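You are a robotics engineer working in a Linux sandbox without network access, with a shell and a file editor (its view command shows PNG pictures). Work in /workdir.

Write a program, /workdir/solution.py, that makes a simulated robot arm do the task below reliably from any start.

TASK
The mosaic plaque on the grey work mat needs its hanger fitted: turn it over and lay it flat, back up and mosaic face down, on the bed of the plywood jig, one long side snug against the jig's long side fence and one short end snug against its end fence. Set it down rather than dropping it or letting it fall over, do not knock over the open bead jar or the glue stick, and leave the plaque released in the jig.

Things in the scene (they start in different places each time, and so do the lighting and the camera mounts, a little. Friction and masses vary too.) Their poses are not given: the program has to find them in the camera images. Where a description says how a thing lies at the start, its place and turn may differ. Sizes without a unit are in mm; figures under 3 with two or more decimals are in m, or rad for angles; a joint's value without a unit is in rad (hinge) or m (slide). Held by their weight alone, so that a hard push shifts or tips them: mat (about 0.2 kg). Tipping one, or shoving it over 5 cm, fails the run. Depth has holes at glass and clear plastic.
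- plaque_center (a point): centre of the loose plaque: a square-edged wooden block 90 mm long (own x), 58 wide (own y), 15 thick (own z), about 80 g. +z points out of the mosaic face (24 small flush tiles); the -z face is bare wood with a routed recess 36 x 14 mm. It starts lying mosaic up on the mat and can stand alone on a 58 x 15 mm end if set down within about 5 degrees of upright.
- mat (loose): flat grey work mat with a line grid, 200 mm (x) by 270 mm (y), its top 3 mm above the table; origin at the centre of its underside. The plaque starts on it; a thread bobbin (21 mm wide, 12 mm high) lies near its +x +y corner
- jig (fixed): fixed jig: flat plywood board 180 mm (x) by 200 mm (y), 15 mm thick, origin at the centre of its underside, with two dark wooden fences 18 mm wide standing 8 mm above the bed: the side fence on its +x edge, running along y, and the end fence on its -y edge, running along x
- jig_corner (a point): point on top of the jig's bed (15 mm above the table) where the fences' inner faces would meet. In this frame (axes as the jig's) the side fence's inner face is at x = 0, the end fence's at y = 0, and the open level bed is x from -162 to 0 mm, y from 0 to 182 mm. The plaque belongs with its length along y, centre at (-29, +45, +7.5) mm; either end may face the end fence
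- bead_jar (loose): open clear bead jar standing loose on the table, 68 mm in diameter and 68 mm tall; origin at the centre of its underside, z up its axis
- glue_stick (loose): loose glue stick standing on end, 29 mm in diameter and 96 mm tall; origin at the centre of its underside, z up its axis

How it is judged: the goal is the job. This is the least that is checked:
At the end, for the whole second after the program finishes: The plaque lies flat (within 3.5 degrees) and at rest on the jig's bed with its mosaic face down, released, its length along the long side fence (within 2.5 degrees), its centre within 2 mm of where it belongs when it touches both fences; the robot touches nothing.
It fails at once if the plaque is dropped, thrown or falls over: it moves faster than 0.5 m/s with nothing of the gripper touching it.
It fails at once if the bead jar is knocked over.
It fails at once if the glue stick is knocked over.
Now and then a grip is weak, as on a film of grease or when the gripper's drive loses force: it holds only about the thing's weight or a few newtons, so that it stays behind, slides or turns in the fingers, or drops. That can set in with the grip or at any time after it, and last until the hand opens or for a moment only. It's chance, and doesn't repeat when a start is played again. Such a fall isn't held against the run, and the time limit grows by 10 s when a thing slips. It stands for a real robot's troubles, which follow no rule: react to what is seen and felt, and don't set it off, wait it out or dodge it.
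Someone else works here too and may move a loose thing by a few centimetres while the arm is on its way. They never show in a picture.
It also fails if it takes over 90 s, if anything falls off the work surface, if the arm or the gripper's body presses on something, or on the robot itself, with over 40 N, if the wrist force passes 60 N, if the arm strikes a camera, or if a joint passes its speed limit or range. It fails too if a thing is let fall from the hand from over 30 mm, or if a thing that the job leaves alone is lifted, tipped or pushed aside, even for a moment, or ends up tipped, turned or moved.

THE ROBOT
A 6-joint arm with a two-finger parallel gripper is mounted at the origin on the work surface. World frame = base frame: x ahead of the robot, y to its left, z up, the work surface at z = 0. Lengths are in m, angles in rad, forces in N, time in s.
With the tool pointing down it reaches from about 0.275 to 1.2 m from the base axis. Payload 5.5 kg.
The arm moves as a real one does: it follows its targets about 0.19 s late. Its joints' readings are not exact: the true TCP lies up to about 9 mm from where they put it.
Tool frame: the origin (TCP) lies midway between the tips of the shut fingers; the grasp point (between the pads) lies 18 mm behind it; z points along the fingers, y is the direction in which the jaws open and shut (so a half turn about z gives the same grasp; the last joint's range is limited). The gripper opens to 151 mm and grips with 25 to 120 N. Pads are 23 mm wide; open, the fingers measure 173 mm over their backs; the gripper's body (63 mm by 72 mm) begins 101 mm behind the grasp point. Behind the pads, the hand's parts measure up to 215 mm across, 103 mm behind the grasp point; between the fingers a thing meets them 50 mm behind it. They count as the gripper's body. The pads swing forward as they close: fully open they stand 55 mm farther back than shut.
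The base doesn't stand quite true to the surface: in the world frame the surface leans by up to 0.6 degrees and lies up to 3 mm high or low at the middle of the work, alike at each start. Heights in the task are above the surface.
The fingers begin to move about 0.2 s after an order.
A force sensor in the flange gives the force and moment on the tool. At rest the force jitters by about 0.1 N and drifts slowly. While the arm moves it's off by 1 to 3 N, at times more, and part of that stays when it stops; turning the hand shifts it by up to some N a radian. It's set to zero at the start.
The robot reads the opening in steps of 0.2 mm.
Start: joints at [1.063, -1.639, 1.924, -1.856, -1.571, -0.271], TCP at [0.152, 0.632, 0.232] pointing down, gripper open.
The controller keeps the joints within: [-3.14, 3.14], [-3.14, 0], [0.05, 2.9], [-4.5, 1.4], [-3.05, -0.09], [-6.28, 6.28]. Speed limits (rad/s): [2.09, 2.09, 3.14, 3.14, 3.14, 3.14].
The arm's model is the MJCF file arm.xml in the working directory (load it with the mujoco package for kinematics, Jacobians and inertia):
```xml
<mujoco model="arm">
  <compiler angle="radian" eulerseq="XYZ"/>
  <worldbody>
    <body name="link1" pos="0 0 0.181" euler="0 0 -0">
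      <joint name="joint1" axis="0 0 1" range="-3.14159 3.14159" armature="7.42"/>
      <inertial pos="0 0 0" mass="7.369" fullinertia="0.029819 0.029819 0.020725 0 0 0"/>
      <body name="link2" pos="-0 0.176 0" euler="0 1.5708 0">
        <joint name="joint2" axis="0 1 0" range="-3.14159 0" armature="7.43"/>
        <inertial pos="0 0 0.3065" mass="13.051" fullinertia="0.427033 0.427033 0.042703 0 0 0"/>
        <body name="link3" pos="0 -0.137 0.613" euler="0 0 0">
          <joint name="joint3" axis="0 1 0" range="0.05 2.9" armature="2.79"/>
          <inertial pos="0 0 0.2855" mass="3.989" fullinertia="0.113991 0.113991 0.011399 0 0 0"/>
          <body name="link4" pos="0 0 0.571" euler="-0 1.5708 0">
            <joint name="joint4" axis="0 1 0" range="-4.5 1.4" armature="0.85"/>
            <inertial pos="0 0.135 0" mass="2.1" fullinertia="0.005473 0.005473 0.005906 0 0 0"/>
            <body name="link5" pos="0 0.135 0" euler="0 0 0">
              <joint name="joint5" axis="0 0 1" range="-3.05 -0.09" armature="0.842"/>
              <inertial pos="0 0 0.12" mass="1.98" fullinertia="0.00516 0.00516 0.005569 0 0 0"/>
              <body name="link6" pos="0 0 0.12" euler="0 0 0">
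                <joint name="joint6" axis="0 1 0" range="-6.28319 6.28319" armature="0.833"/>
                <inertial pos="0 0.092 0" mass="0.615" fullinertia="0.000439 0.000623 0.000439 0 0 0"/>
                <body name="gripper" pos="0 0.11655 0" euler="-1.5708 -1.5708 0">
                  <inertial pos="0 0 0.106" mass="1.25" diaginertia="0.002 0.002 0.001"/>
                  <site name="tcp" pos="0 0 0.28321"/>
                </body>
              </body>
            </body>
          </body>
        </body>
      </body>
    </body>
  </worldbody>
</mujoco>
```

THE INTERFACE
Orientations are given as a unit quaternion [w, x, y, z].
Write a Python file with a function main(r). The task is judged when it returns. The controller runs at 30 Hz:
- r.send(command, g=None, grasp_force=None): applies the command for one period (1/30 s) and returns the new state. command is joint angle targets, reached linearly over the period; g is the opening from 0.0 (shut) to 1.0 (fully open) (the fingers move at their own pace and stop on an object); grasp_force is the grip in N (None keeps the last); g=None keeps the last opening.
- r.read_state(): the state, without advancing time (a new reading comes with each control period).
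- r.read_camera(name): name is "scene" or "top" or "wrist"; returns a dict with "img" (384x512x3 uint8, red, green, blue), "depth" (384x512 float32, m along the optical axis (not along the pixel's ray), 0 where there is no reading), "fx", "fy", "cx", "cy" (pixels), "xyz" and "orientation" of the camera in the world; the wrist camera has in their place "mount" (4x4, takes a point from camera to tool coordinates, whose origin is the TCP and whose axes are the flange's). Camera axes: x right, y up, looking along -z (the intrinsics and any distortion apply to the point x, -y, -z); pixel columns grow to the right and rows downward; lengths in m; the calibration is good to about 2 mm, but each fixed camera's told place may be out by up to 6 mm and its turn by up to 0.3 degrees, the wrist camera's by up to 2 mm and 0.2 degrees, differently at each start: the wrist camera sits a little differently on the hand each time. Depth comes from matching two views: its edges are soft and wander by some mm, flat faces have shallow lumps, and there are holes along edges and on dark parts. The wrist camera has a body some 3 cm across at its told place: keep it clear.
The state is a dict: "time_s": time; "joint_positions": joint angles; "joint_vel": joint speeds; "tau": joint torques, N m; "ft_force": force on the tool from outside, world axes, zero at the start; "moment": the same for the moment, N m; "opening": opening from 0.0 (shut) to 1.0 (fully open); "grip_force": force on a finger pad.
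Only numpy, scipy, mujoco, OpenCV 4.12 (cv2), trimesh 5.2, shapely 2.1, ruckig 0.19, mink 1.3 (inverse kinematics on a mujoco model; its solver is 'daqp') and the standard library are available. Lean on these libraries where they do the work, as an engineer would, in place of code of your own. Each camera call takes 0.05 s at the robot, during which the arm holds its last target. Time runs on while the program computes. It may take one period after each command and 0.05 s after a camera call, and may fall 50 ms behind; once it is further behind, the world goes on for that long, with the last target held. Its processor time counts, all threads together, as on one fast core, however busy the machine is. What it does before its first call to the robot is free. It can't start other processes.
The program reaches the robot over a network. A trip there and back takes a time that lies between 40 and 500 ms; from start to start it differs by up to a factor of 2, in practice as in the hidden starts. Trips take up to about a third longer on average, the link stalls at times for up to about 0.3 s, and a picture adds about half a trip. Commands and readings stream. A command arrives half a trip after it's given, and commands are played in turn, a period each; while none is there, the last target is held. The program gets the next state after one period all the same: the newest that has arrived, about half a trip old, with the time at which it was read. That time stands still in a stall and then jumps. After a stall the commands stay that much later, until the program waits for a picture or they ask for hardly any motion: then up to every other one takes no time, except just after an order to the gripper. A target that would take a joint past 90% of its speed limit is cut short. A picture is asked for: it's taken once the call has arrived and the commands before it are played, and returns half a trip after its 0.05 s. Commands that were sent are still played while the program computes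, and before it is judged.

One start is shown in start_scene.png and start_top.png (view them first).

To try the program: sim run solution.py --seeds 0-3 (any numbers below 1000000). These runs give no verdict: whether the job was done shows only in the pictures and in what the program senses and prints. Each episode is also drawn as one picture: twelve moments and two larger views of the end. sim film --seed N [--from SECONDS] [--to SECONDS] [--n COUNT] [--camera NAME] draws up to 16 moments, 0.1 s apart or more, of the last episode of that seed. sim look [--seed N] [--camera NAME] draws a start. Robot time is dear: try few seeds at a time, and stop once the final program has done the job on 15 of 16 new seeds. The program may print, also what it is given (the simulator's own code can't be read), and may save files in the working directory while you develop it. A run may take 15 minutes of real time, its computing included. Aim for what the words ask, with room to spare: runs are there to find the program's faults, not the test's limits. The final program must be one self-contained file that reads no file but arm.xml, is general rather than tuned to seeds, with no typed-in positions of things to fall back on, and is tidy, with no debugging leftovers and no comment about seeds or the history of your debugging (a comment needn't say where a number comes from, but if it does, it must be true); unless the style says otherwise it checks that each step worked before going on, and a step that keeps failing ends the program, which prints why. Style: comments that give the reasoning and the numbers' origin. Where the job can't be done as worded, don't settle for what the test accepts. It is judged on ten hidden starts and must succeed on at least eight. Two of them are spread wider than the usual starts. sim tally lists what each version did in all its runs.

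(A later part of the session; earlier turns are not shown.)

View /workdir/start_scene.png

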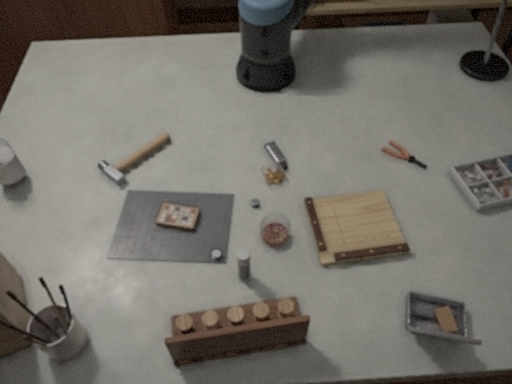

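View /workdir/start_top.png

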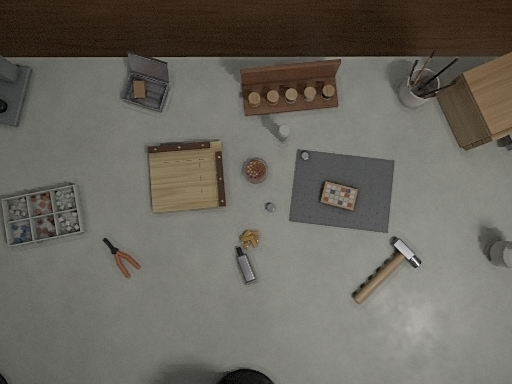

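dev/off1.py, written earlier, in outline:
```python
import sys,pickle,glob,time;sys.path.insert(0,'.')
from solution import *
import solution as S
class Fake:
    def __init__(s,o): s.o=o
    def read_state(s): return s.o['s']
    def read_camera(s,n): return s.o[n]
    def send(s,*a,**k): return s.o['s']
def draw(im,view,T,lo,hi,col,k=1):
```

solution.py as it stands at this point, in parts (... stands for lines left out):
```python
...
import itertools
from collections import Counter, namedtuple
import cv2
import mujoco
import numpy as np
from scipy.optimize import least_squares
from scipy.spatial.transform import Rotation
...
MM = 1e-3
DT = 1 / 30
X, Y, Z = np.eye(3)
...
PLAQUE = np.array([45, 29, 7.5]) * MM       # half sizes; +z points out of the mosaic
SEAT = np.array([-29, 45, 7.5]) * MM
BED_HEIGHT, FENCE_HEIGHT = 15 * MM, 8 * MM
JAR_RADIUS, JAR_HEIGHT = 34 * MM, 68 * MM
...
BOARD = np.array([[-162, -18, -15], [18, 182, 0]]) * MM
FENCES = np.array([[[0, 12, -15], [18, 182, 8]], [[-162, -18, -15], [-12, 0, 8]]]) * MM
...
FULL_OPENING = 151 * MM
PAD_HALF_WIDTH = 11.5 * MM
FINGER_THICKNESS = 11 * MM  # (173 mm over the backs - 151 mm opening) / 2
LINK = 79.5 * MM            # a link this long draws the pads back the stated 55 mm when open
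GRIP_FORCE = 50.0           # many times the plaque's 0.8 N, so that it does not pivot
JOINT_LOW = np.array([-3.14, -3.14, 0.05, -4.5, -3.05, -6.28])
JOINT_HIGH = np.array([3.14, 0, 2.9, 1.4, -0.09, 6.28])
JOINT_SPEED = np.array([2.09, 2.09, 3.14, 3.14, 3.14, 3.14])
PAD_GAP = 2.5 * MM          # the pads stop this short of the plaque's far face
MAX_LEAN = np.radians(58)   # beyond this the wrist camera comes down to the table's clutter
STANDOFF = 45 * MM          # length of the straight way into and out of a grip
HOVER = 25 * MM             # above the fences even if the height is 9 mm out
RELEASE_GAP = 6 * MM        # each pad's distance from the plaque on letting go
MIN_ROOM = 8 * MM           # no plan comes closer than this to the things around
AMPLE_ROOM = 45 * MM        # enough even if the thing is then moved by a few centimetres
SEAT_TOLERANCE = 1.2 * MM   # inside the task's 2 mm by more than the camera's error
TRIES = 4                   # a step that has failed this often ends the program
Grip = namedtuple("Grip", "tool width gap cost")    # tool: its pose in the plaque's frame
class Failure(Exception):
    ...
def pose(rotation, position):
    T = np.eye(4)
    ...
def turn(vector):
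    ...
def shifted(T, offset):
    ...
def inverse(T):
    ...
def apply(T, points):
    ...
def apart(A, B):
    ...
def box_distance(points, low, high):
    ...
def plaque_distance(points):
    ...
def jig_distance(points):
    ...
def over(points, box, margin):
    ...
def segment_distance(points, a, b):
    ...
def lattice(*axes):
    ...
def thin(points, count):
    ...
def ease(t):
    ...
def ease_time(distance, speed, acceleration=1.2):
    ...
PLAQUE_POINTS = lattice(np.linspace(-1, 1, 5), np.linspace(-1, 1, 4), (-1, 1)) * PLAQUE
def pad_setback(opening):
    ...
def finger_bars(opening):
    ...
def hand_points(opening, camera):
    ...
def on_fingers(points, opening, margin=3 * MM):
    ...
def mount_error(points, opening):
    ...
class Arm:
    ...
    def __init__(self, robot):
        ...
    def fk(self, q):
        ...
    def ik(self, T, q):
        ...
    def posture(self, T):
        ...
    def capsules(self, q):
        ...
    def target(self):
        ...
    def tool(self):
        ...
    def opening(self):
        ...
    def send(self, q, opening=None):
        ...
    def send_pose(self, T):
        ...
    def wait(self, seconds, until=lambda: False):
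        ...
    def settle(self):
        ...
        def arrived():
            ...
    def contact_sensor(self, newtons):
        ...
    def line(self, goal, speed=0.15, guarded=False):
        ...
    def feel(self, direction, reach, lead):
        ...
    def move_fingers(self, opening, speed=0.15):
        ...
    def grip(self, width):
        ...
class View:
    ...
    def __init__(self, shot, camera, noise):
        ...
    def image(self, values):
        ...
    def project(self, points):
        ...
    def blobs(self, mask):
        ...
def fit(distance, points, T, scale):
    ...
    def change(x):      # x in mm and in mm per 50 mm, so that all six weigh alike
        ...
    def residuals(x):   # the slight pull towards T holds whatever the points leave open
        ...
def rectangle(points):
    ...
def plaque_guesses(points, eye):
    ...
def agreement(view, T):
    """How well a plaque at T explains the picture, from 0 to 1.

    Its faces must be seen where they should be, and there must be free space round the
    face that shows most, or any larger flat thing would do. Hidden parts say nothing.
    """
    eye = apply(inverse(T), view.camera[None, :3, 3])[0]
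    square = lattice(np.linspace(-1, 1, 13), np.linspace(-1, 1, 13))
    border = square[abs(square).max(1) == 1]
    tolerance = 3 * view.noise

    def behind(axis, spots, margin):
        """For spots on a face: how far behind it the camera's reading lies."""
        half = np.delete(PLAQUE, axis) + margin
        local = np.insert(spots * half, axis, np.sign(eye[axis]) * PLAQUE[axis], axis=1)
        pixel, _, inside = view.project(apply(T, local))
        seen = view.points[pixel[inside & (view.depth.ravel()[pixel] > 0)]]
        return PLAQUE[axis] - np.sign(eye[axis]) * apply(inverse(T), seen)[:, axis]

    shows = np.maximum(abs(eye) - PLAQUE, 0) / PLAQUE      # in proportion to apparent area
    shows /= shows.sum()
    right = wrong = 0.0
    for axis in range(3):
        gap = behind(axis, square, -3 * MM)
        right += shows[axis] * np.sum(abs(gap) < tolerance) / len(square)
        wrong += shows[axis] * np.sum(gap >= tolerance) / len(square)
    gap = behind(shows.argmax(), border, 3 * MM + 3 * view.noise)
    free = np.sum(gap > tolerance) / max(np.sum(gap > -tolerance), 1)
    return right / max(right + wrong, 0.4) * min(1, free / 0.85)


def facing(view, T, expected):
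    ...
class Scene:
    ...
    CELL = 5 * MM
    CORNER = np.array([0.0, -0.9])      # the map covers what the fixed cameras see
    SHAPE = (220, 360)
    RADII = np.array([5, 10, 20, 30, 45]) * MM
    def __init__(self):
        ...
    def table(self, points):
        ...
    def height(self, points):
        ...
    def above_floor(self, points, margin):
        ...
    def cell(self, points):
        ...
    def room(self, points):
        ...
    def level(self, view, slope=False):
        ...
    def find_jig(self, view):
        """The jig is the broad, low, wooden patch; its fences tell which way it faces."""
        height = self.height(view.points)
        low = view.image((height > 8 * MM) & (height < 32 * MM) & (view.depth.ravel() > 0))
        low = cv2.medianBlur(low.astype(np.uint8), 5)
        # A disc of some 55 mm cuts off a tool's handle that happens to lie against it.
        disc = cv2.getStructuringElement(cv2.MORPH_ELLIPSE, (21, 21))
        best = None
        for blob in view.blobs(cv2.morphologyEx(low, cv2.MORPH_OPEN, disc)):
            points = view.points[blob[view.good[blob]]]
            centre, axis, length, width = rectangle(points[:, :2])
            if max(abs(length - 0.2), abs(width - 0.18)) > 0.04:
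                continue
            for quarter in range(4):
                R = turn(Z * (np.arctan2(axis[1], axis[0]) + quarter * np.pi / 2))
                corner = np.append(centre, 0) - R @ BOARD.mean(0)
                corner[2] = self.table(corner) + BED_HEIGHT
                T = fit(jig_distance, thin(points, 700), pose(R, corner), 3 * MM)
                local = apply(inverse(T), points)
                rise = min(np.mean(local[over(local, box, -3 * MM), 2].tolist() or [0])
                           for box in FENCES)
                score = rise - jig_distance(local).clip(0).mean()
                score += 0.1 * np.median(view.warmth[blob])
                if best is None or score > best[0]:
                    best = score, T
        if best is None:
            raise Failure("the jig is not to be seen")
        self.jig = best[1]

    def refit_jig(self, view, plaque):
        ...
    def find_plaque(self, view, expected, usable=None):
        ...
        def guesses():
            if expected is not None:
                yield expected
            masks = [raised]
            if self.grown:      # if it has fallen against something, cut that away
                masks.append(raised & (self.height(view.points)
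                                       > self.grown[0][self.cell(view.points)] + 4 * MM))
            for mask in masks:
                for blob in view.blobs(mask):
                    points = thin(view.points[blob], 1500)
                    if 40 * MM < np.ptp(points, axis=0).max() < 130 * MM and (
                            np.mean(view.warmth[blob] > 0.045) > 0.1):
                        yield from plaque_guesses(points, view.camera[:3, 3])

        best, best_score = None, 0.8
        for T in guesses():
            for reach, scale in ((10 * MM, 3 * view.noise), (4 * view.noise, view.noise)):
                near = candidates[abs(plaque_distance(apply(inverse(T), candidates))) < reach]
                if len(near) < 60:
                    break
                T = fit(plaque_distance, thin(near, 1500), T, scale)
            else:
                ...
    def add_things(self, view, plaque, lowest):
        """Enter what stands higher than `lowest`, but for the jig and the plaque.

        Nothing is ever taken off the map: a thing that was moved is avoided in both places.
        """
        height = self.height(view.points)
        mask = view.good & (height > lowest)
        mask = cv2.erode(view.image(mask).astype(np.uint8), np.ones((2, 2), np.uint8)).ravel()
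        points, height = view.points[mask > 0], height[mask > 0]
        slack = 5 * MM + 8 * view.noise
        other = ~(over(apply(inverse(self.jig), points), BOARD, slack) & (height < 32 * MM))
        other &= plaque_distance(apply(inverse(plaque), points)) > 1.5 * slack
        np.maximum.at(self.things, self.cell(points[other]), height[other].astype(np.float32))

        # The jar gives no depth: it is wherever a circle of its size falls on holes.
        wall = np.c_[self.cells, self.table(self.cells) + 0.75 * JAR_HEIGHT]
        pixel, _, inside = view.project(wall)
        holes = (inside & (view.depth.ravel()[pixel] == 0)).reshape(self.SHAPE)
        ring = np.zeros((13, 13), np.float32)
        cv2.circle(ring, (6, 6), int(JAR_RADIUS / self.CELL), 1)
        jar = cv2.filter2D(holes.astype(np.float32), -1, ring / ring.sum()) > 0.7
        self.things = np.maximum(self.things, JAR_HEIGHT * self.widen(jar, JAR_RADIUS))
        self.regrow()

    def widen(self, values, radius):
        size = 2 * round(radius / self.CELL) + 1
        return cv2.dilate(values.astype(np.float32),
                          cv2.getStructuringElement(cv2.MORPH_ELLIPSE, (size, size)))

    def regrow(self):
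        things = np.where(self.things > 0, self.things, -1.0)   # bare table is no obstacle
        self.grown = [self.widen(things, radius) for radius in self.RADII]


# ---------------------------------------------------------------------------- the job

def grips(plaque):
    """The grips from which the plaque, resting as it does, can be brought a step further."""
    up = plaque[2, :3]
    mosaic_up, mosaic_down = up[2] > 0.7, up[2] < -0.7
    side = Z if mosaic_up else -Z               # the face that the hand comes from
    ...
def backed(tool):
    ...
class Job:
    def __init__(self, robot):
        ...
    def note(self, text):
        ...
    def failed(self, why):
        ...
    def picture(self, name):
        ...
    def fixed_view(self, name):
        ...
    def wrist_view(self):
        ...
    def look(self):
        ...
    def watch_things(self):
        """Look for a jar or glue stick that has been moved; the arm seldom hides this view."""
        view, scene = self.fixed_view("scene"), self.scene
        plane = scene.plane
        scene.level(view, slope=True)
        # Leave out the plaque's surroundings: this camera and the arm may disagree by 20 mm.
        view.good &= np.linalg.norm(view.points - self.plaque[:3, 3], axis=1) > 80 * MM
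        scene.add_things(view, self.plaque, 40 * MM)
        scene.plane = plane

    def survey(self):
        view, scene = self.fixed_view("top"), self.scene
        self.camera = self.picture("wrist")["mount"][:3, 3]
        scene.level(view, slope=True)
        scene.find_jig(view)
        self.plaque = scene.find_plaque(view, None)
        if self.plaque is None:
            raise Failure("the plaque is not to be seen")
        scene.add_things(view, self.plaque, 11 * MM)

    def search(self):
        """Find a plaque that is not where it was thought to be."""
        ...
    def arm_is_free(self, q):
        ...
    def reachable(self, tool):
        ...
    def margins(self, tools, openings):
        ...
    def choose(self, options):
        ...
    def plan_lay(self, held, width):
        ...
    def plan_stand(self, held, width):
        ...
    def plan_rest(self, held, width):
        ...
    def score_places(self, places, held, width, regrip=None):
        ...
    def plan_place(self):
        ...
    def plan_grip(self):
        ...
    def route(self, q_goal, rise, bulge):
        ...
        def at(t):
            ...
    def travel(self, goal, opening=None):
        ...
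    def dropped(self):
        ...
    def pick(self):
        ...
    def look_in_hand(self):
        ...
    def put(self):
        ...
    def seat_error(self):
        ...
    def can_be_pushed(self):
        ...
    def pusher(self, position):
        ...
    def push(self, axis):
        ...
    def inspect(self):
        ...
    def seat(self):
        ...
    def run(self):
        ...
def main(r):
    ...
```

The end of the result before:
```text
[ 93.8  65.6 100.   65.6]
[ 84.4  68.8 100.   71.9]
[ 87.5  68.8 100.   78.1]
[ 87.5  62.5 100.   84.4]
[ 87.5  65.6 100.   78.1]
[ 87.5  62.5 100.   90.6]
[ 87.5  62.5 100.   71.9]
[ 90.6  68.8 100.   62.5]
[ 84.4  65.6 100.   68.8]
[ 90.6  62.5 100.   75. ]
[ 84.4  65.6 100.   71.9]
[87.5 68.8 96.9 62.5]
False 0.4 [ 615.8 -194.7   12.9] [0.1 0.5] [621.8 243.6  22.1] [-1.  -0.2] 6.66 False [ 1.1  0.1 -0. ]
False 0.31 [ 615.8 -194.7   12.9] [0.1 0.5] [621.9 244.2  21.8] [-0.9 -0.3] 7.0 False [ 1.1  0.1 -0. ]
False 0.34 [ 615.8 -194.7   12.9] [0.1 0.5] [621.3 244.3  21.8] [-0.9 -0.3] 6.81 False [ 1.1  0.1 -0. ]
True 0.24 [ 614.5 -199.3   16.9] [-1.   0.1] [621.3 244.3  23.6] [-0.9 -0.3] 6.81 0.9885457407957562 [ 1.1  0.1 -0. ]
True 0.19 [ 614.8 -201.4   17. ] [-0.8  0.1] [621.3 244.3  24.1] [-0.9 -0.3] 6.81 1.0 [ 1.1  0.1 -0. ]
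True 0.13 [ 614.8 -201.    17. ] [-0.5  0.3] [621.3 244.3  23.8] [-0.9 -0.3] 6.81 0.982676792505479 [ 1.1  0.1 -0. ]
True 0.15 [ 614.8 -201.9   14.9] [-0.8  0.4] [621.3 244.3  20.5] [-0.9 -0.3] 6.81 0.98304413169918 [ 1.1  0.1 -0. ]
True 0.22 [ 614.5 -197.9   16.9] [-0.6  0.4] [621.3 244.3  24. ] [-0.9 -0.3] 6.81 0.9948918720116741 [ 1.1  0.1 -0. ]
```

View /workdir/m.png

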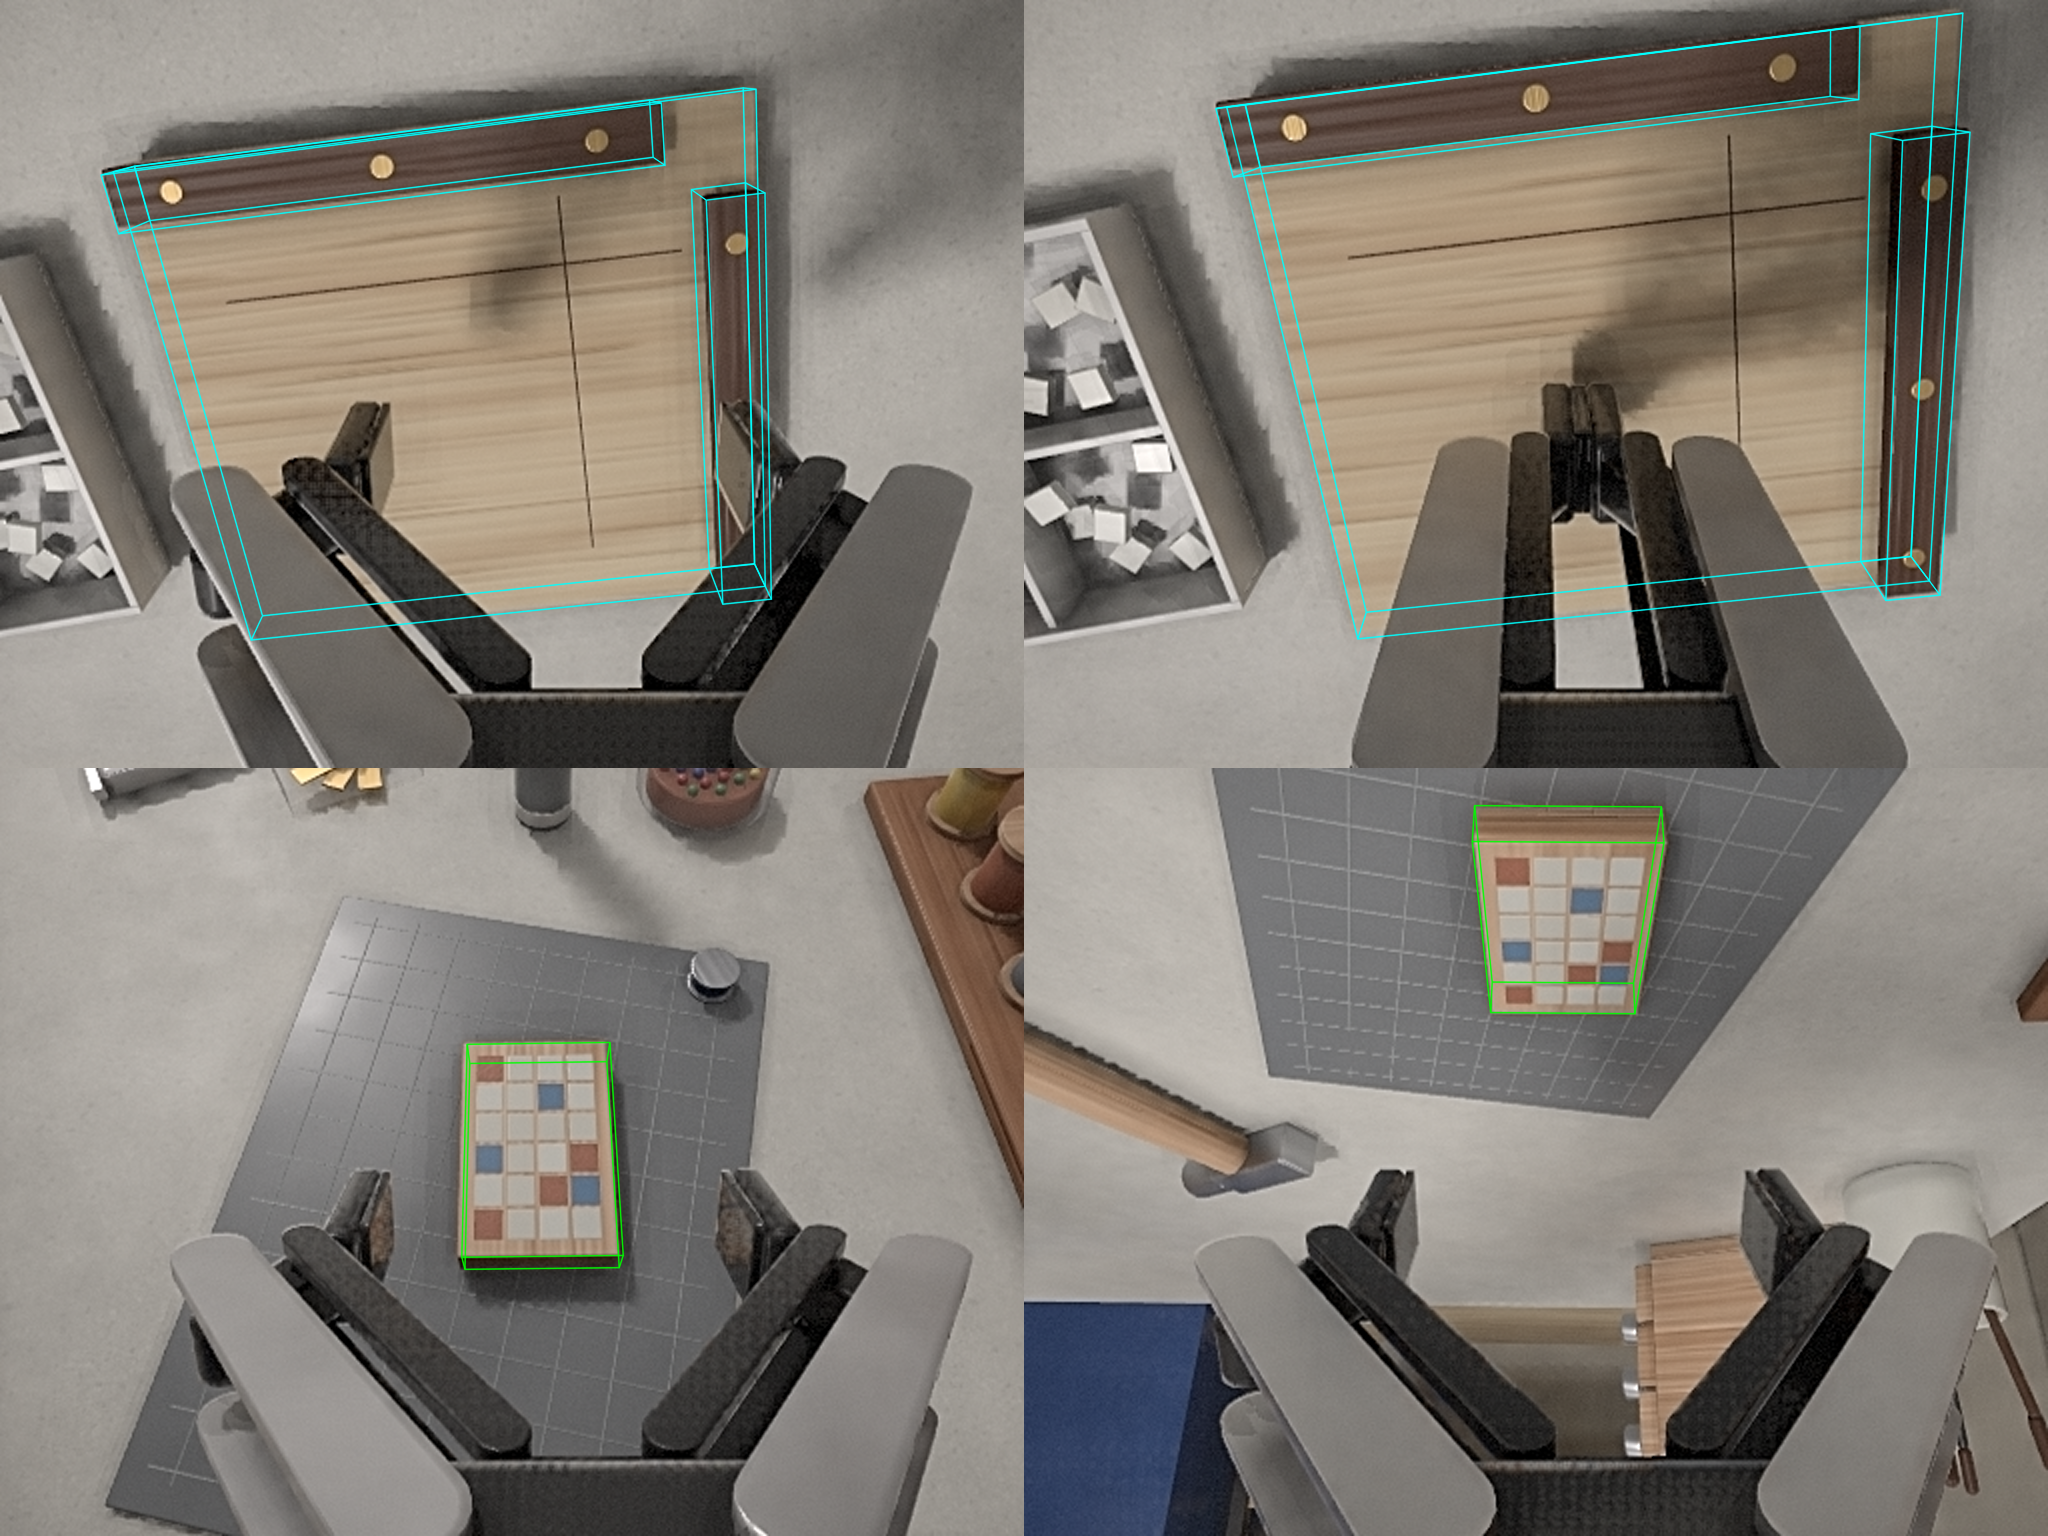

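```bash
cd /workdir; python - <<'E'
s=open('solution.py').read()
a=s.index("        height = self.height(view.points)\n        mask = view.good & (height > lowest)");b=s.index("    def widen(")
s=s[:a]+'''        height = self.height(view.points)
        mask = view.image(view.good & (height > lowest)).astype(np.uint8)
        mask = cv2.erode(mask, np.ones((2, 2), np.uint8)).ravel() > 0
        points, height = view.points[mask], height[mask]
        slack = 5 * MM + 8 * view.noise
        other = ~(over(apply(inverse(self.jig), points), BOARD, slack) & (height < 32 * MM))
        other &= plaque_distance(apply(inverse(plaque), points)) > 1.5 * slack
        seen = np.zeros(self.SHAPE)
        np.maximum.at(seen, self.cell(points[other]), height[other])
        # The soft edges that were left out are some three pixels wide: give them back.
        self.add(seen, 3 * np.median(view.depth) / view.focal[0])

    def add_jar(self, view, share):
        """The jar gives no depth: it is where this share of a circle of its size is on holes."""
        wall = np.c_[self.cells, self.table(self.cells) + 0.75 * JAR_HEIGHT]
        pixel, _, inside = view.project(wall)
        holes = (inside & (view.depth.ravel()[pixel] == 0)).reshape(self.SHAPE)
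        ring = np.zeros((13, 13), np.float32)
        cv2.circle(ring, (6, 6), int(JAR_RADIUS / self.CELL), 1)
        jar = cv2.filter2D(holes.astype(np.float32), -1, ring / ring.sum()) > share
        self.add(JAR_HEIGHT * jar, JAR_RADIUS)

    def add(self, heights, radius):
        self.things = np.maximum(self.things, self.widen(heights, radius))
        things = np.where(self.things > 0, self.things, -1.0)   # bare table is no obstacle
        self.grown = [self.widen(things, radius) for radius in self.RADII]

'''+s[b:]
a=s.index("    def regrow(self)");b=s.index("# ---------------------------------------------------------------------------- the job")
s=s[:a].rstrip()+"\n\n\n"+s[b:]
s=s.replace("""        scene.add_things(view, self.plaque, 40 * MM)
""","""        scene.add_things(view, self.plaque, 40 * MM)
        scene.add_jar(view, 0.93)       # from here the jar scored over 0.96, a clear bag 0.91
""").replace("""        scene.add_things(view, self.plaque, 11 * MM)
""","""        scene.add_things(view, self.plaque, 11 * MM)
        scene.add_jar(view, 0.77)       # from here the jar scored over 0.84, a clear bag 0.69
        self.watch_things()
""")
open('solution.py','w').write(s)
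E
cat > dev/mk.py <<'E'
# builds dev/rec.py = solution + recorder (+ optional extra hook file)
import sys
s=open('solution.py').read()
s+='''

import pickle,time
_main=main
REC={'log':[],'looks':[],'shots':[]}
class _P:
    def __init__(s,r): s.r=r
    def read_state(s): return s.r.read_state()
    def read_camera(s,n):
        c=s.r.read_camera(n); REC['shots'].append((n,c,s.r.read_state())); return c
    def send(s,q,**k):
        st=s.r.send(q,**k); REC['log'].append((q,k.get('g'),st)); return st
_look=Job.look
def _l(self):
    ok=_look(self)
    REC['looks'].append(dict(i=len(REC['shots'])-1,ok=ok,P=self.plaque.copy(),J=self.scene.jig.copy(),held=None if self.held is None else self.held.copy(),fix=self.mount_fix,tool=self.arm.tool,t=self.arm.state['time_s']))
    REC['things']=self.scene.things
    return ok
Job.look=_l
def main(r):
    try: _main(_P(r))
    finally:
        n='dev/rec_%d.pkl'%int(abs(REC['shots'][0][1]['xyz'][0])*1e6); print(n); pickle.dump(REC,open(n,'wb'))
'''
if len(sys.argv)>1: s+=open(sys.argv[1]).read()
open('dev/rec.py','w').write(s)
E
cat > dev/show.py <<'E'
import sys;sys.path[:0]=['.','dev']
from off1 import *
from types import SimpleNamespace as NS
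R=pickle.load(open(sys.argv[1],'rb'));ims=[]
for L in R['looks']:
    n,c,s=R['shots'][L['i']];v=View(c,L['tool']@shifted(c['mount'],L['fix']),.6*MM)
    im=overlay(c,v,NS(plaque=L['P'],scene=NS(jig=L['J'])));cv2.putText(im,'%.1f %s'%(L['t'],L['ok']),(5,20),0,.6,(0,0,255),2);ims.append(im)
    G=inverse(L['tool'])@L['P'];l=inverse(L['J'])@L['P']
    print('%.1f'%L['t'],L['ok'],'inTool',G[:3,3]/MM,np.degrees(np.arcsin(G[:3,2])),'inJig',l[:3,3]/MM,np.degrees(np.arcsin(l[2,:3].clip(-1,1))),'jig',L['J'][:3,3]/MM,np.degrees(L['J'][:2,2]),np.degrees(L['J'][1,0]).round(1),'ag %.2f'%agreement(v,L['P']),'open %.1f'%(s['opening']*151))
print('fix',L['fix']/MM)
while len(ims)%4: ims.append(ims[0]*0)
cv2.imwrite('m.png',np.vstack([np.hstack(ims[i:i+4]) for i in range(0,len(ims),4)]))
E
python dev/mk.py; sim run dev/rec.py --seeds 0
```

```text
seed 0: ran (46.04 s, 1.87 s of it while the program computed)
  peaks (forces smoothed over 0.04 s; joint_speed as a share of its limit): {'wrist_N': 15.61, 'joint_speed': 0.72}
  printed:
     14.8 s  set down, 1.7 degrees from true and -0.8 mm up
     29.4 s  set down, 0.2 degrees from true and -0.1 mm up
     44.5 s  off its seat by -0.4 and -0.6 mm, turned -1.0 and tilted 0.2 degrees
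     44.5 s  done: the plaque lies face down against both fences
    dev/rec_474880.pkl
seed 0 drawn, picture: /workdir/pics/film_15_0.png
1 run
```

```bash
cd /workdir; python dev/show.py dev/rec_474880.pkl
```

View /workdir/m.png

View /workdir/pics/film_15_0.png

```text
4.6 True inTool [-11.5  -0.3  29.7] [ 44.8  -1.  -45.2] inJig [ -76.9 -445.5   -8.4] [-0.1  0.4 89.6] jig [625.7 250.3  20.8] [-0.5  0.3] 8.5 ag 0.97 open 88.0
6.6 True inTool [-8.  -0.3 -9.1] [ 45.1  -0.  -44.9] inJig [ -77.2 -445.6   -8.4] [-0.1  0.5 89.5] jig [625.7 250.3  20.9] [-0.5  0.3] 8.5 ag 0.98 open 88.0
12.1 True inTool [-7.2  0.  -7.7] [ 45.1   0.1 -44.9] inJig [-64.2  96.7  68.2] [89.1  0.2 -0.9] jig [622.3 246.3  20.2] [-0.5 -0.4] 6.5 ag 0.99 open 55.6
14.8 True inTool [-7.5 -0.8 -8. ] [ 45.2   0.  -44.8] inJig [-65.6  95.2  45. ] [88.3 -1.7 -0. ] jig [622.1 246.1  20.4] [-0.5 -0.3] 6.4 ag 0.99 open 55.6
18.9 True inTool [-4.6  0.9 33.9] [-44.5   0.1  45.5] inJig [-66.5  96.5  45.3] [90.  0.  0.] jig [622.2 240.7  20.9] [-1.2  0.3] 6.4 ag 0.83 open 88.0
21.1 True inTool [-7.9  0.  -8.4] [-45.1  -0.   44.9] inJig [-66.8  96.5  44.7] [89.9  0.1  0. ] jig [622.6 241.2  21.1] [-1.2  0.2] 6.5 ag 0.86 open 88.0
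26.2 True inTool [-8.5 -1.4 -8.1] [-45.   0.  45.] inJig [-54.4  51.3  32.1] [  0.   -0.3 -89.7] jig [623.  242.5  20.2] [-0.9  0.2] 6.9 ag 0.90 open 55.6
29.4 True inTool [-8.5 -0.9 -8.2] [-44.9   0.2  45.1] inJig [-51.5  52.4   7.5] [ -0.1  -0.2 -89.8] jig [622.2 241.7  20.2] [-1.   0.2] 6.5 ag 0.89 open 55.6
35.3 True inTool [47.3 -0.9 27.9] [ 0.3 -0.6 89.3] inJig [-52.4  51.6   7.5] [ -0.1  -0.3 -89.6] jig [623.3 243.8  22. ] [-0.9 -0.2] 6.7 ag 0.91 open 0.0
44.5 True inTool [45.5  0.8 30. ] [ 0.1 -0.1 89.8] inJig [-29.4  44.4   7.5] [ -0.1  -0.1 -89.8] jig [622.7 243.9  21.9] [-0.9 -0.2] 7.3 ag 0.90 open 0.0
fix [ 1.1  0.2 -0. ]
```

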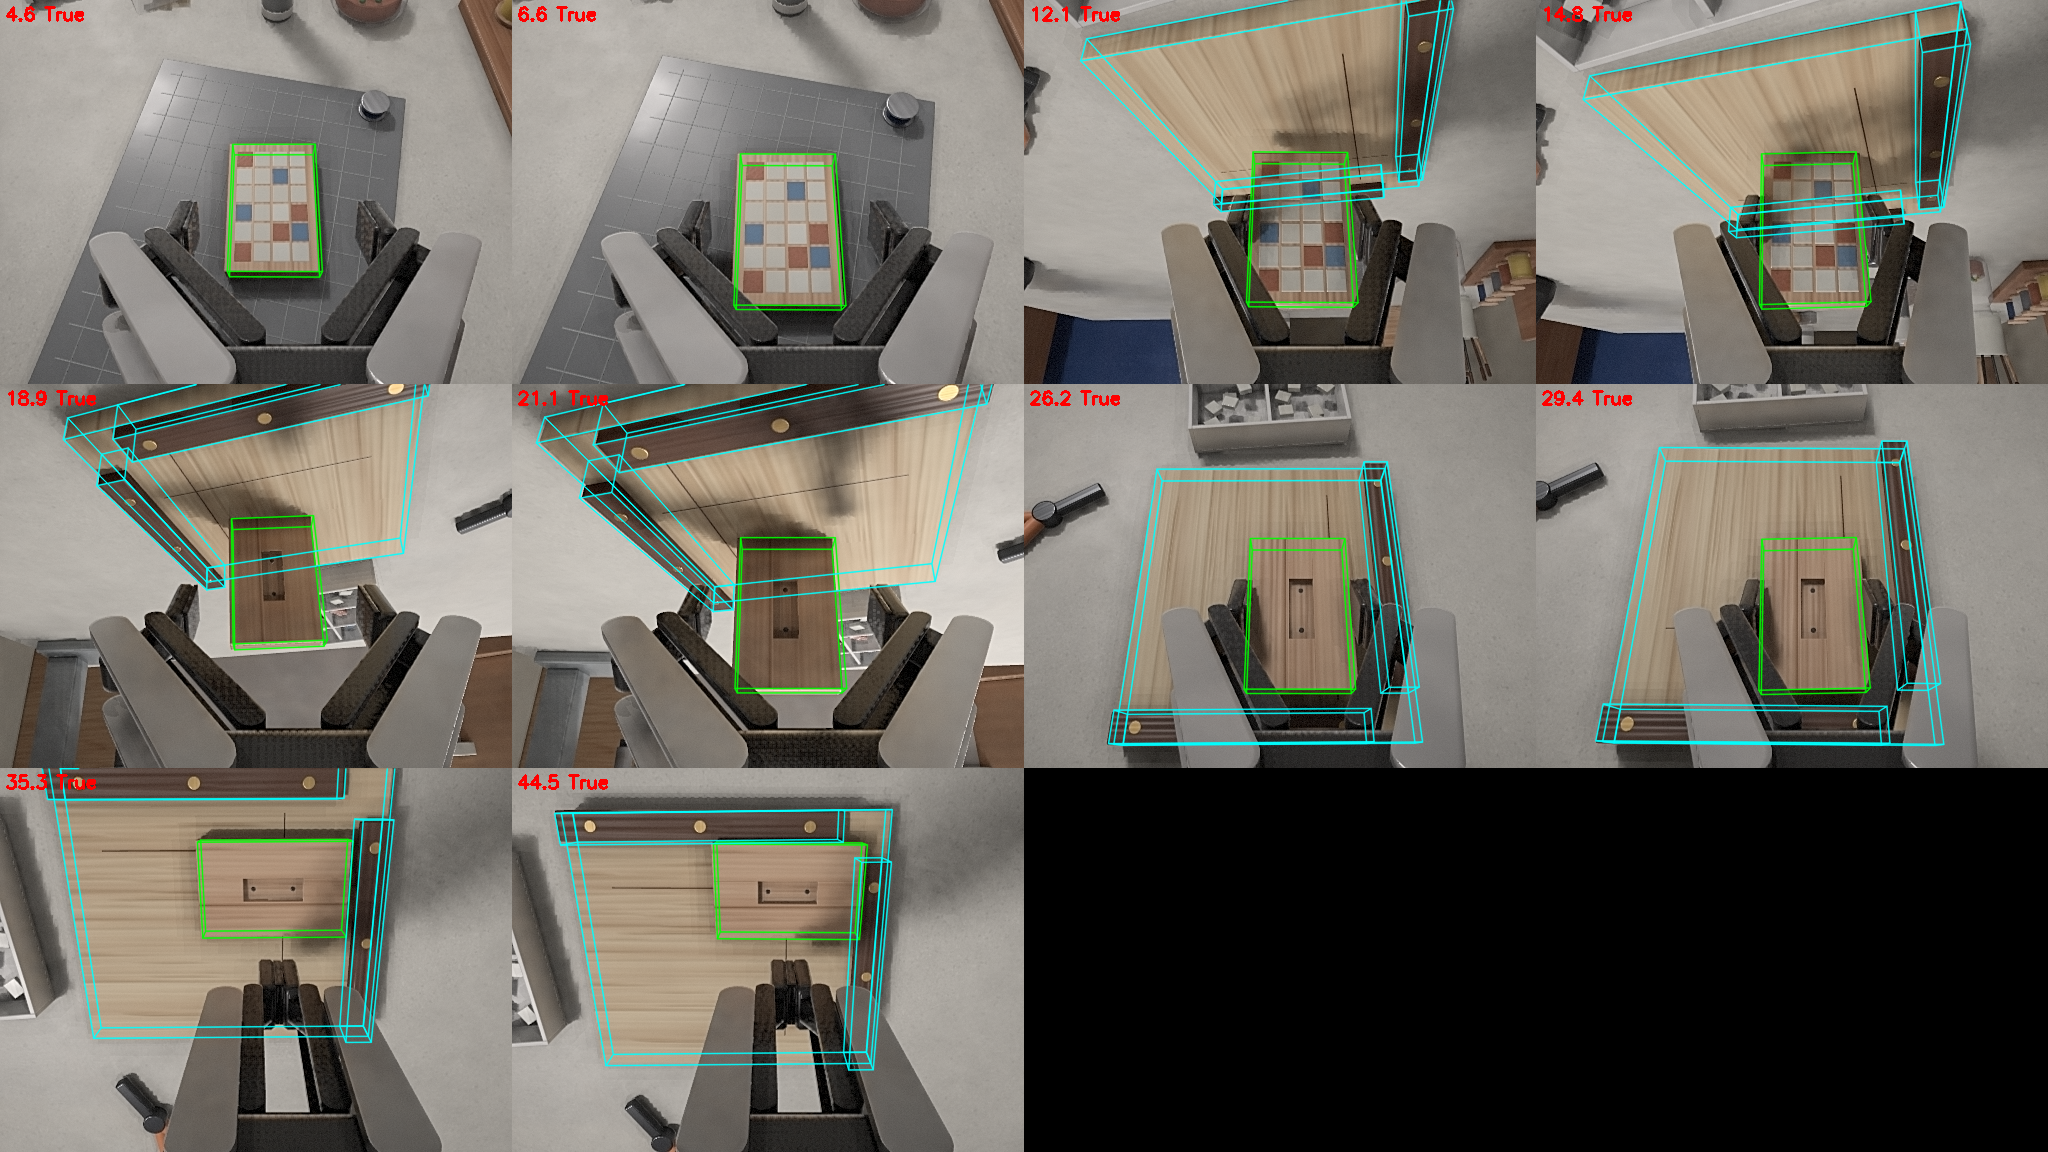

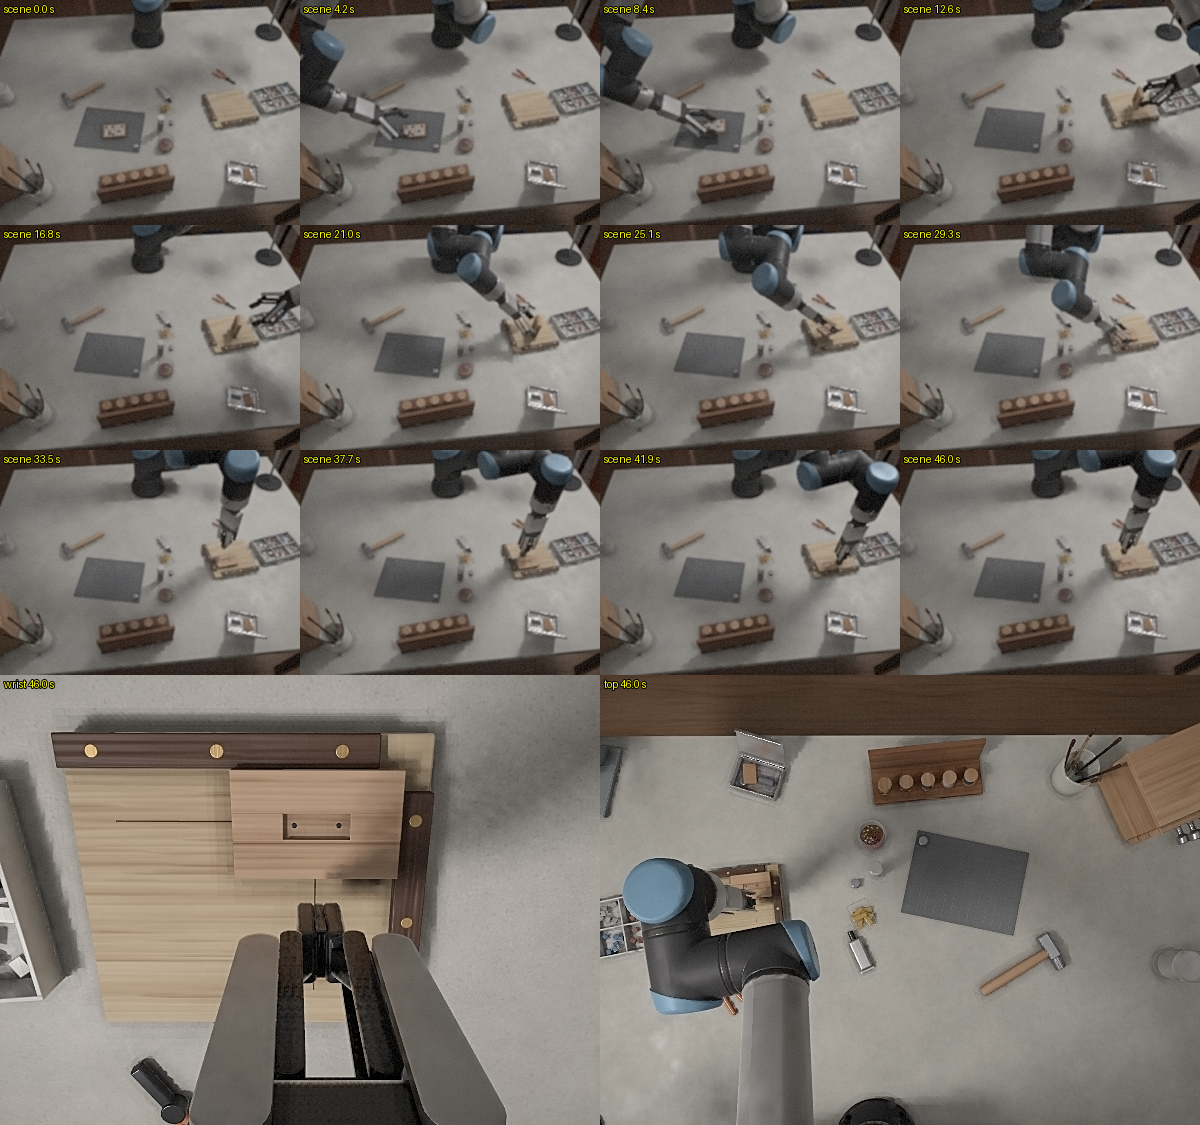

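```bash
cd /workdir; python - <<'E'
s=open('solution.py').read()
s=s.replace("""        gap = behind(axis, square, -3 * MM)
        right += shows[axis] * np.sum(abs(gap) < tolerance) / len(square)
        wrong += shows[axis] * np.sum(gap >= tolerance) / len(square)
""","""        gap = behind(axis, spots, -3 * MM)
        right += shows[axis] * np.sum(abs(gap) < tolerance) / len(spots)
        wrong += shows[axis] * np.sum(gap >= tolerance) / len(spots)
""").replace("""    tolerance = 3 * view.noise

    def behind(axis, spots, margin):""","""    spots = square[(abs(square[:, 0]) > 0.55) | (abs(square[:, 1]) > 0.4)]    # not the recess
    tolerance = 3 * view.noise

    def behind(axis, places, margin):""").replace("np.insert(spots * half","np.insert(places * half").replace('"""For spots on a face','"""For places on a face')
s=s.replace("""                near = candidates[abs(plaque_distance(apply(inverse(T), candidates))) < reach]
                if len(near) < 60:
                    break
                T = fit(plaque_distance, thin(near, 1500), T, scale)
""","""                local = apply(inverse(T), candidates)
                near = abs(plaque_distance(local)) < reach
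                if near.sum() < 60:
                    break
                # Only the rim fixes the pose within the plane, so it gets most of the points.
                rim = (abs(local[:, :2]) > PLAQUE[:2] - 3 * MM).any(1)
                T = fit(plaque_distance, np.vstack([thin(candidates[near & ~rim], 500),
                                                    thin(candidates[near & rim], 2000)]), T, scale)
""")
open('solution.py','w').write(s)
E
cat > dev/off3.py <<'E'
import sys;sys.path[:0]=['.','dev']
from off1 import *
def replay(f,verbose=True):
    R=pickle.load(open(f,'rb'));o={'top':R['shots'][0][1],'wrist':R['shots'][1][1],'scene':R['shots'][2][1],'s':R['shots'][0][2]}
    j=Job(Fake(o));j.survey();j.arm.settle=lambda:0;j.mount_fix=R['looks'][0]['fix'];out=[]
    for L in R['looks']:
        n,o['wrist'],o['s']=R['shots'][L['i']];j.plaque=L['P']@pose(turn([.01,-.02,.02]),[.002,-.002,.001]);j.scene.jig=L['J']@pose(turn([0,0,.01]),[.002,.002,0])
        j.scene.plane[2]+=L['J'][2,3]-.015-j.scene.table(L['J'][:3,3])
        t=time.time();ok=j.look();t=time.time()-t;v=j.wrist_view();G=inverse(L['tool'])@j.plaque;l=inverse(j.scene.jig)@j.plaque
        un=j.scene.find_plaque(v,None)
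        if verbose: print('%.1f %.2f'%(L['t'],t),ok,G[:3,3]/MM,np.degrees(np.arcsin(G[1,[0,2]])),l[:3,3]/MM,np.degrees(np.arcsin(l[2,:3].clip(-1,1))),'jig',np.degrees(j.scene.jig[1,0]).round(1),'skew %.1f'%j.seat_error()[1],'ag %.2f'%agreement(v,j.plaque),'blind',un is not None and (round(apart(un,j.plaque)[0]/MM,1),round(un[:3,2]@j.plaque[:3,2],2)))
    return j,R
if __name__=='__main__':
  for f in sys.argv[1:]:
    j,R=replay(f)
  m=cv2.applyColorMap(np.clip(R['things']/.4*255,0,255).astype('u1'),cv2.COLORMAP_TURBO)[::-1,::-1];m=cv2.resize(m,None,fx=3,fy=3)
  w=[cv2.resize(R['shots'][R['looks'][k]['i']][1]['img'][...,::-1],(540,405)) for k in (2,4)]
  cv2.imwrite('m.png',np.vstack([m,np.hstack(w)]))
E
OMP_NUM_THREADS=1 python dev/off3.py dev/rec_474880.pkl
```

View /workdir/m.png

```text
4.6 0.13 True [-11.6  -3.6  29.8] [-0.1 -1.3] [ -86.7 -446.2   -8.1] [ 0.1  0.7 89.3] jig 9.0 skew -8.5 ag 0.96 blind (np.float64(2.9), np.float64(1.0))
6.6 0.15 True [-7.9 -2.8 -8.8] [ 0.6 -0.2] [ -86.1 -446.1   -8.1] [ 0.   0.6 89.4] jig 9.0 skew -8.2 ag 1.00 blind (np.float64(1.8), np.float64(1.0))
12.1 0.33 True [-7.2 -1.8 -7.7] [0.  0.2] [-64.9  97.1  68.2] [89.  0. -1.] jig 6.5 skew -13.0 ag 0.96 blind (np.float64(4.2), np.float64(1.0))
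14.8 0.32 True [-7.3 -1.5 -7.7] [-0.2  0.1] [-66.4  95.4  44.7] [89.9 -0.  -0.1] jig 6.5 skew -34.5 ag 0.99 blind (np.float64(4.1), np.float64(1.0))
18.9 0.73 True [-4.5  1.  34. ] [ 2.4 -0. ] [-66.7  96.5  45.2] [89.9  0.   0.1] jig 6.5 skew -30.2 ag 0.91 blind (np.float64(0.0), np.float64(1.0))
21.1 0.56 True [-8.   0.1 -8.3] [ 0.2 -0.3] [-66.7  96.6  44.7] [89.7  0.1  0.3] jig 6.5 skew -42.5 ag 0.95 blind (np.float64(0.0), np.float64(1.0))
26.2 0.39 True [-8.5 -1.2 -8. ] [-0.5  0.1] [-54.3  50.7  32. ] [  0.2  -0.3 -89.6] jig 7.0 skew -1.0 ag 0.99 blind (np.float64(4.0), np.float64(1.0))
29.4 0.46 True [-8.5 -1.1 -8. ] [0.  0.2] [-52.4  53.9   7.5] [  0.1  -0.2 -89.8] jig 7.2 skew -0.3 ag 0.98 blind (np.float64(3.5), np.float64(1.0))
35.3 0.40 True [49.4 -0.5 27.9] [89.1 -0.7] [-48.5  51.2   7.5] [ -0.3   0.  -89.7] jig 6.7 skew 0.4 ag 1.00 blind (np.float64(2.2), np.float64(1.0))
44.5 0.45 True [47.5  1.3 30.1] [89.8 -0.2] [-26.2  44.5   7.4] [ -0.2   0.1 -89.8] jig 6.7 skew 0.1 ag 1.00 blind (np.float64(2.0), np.float64(1.0))
```

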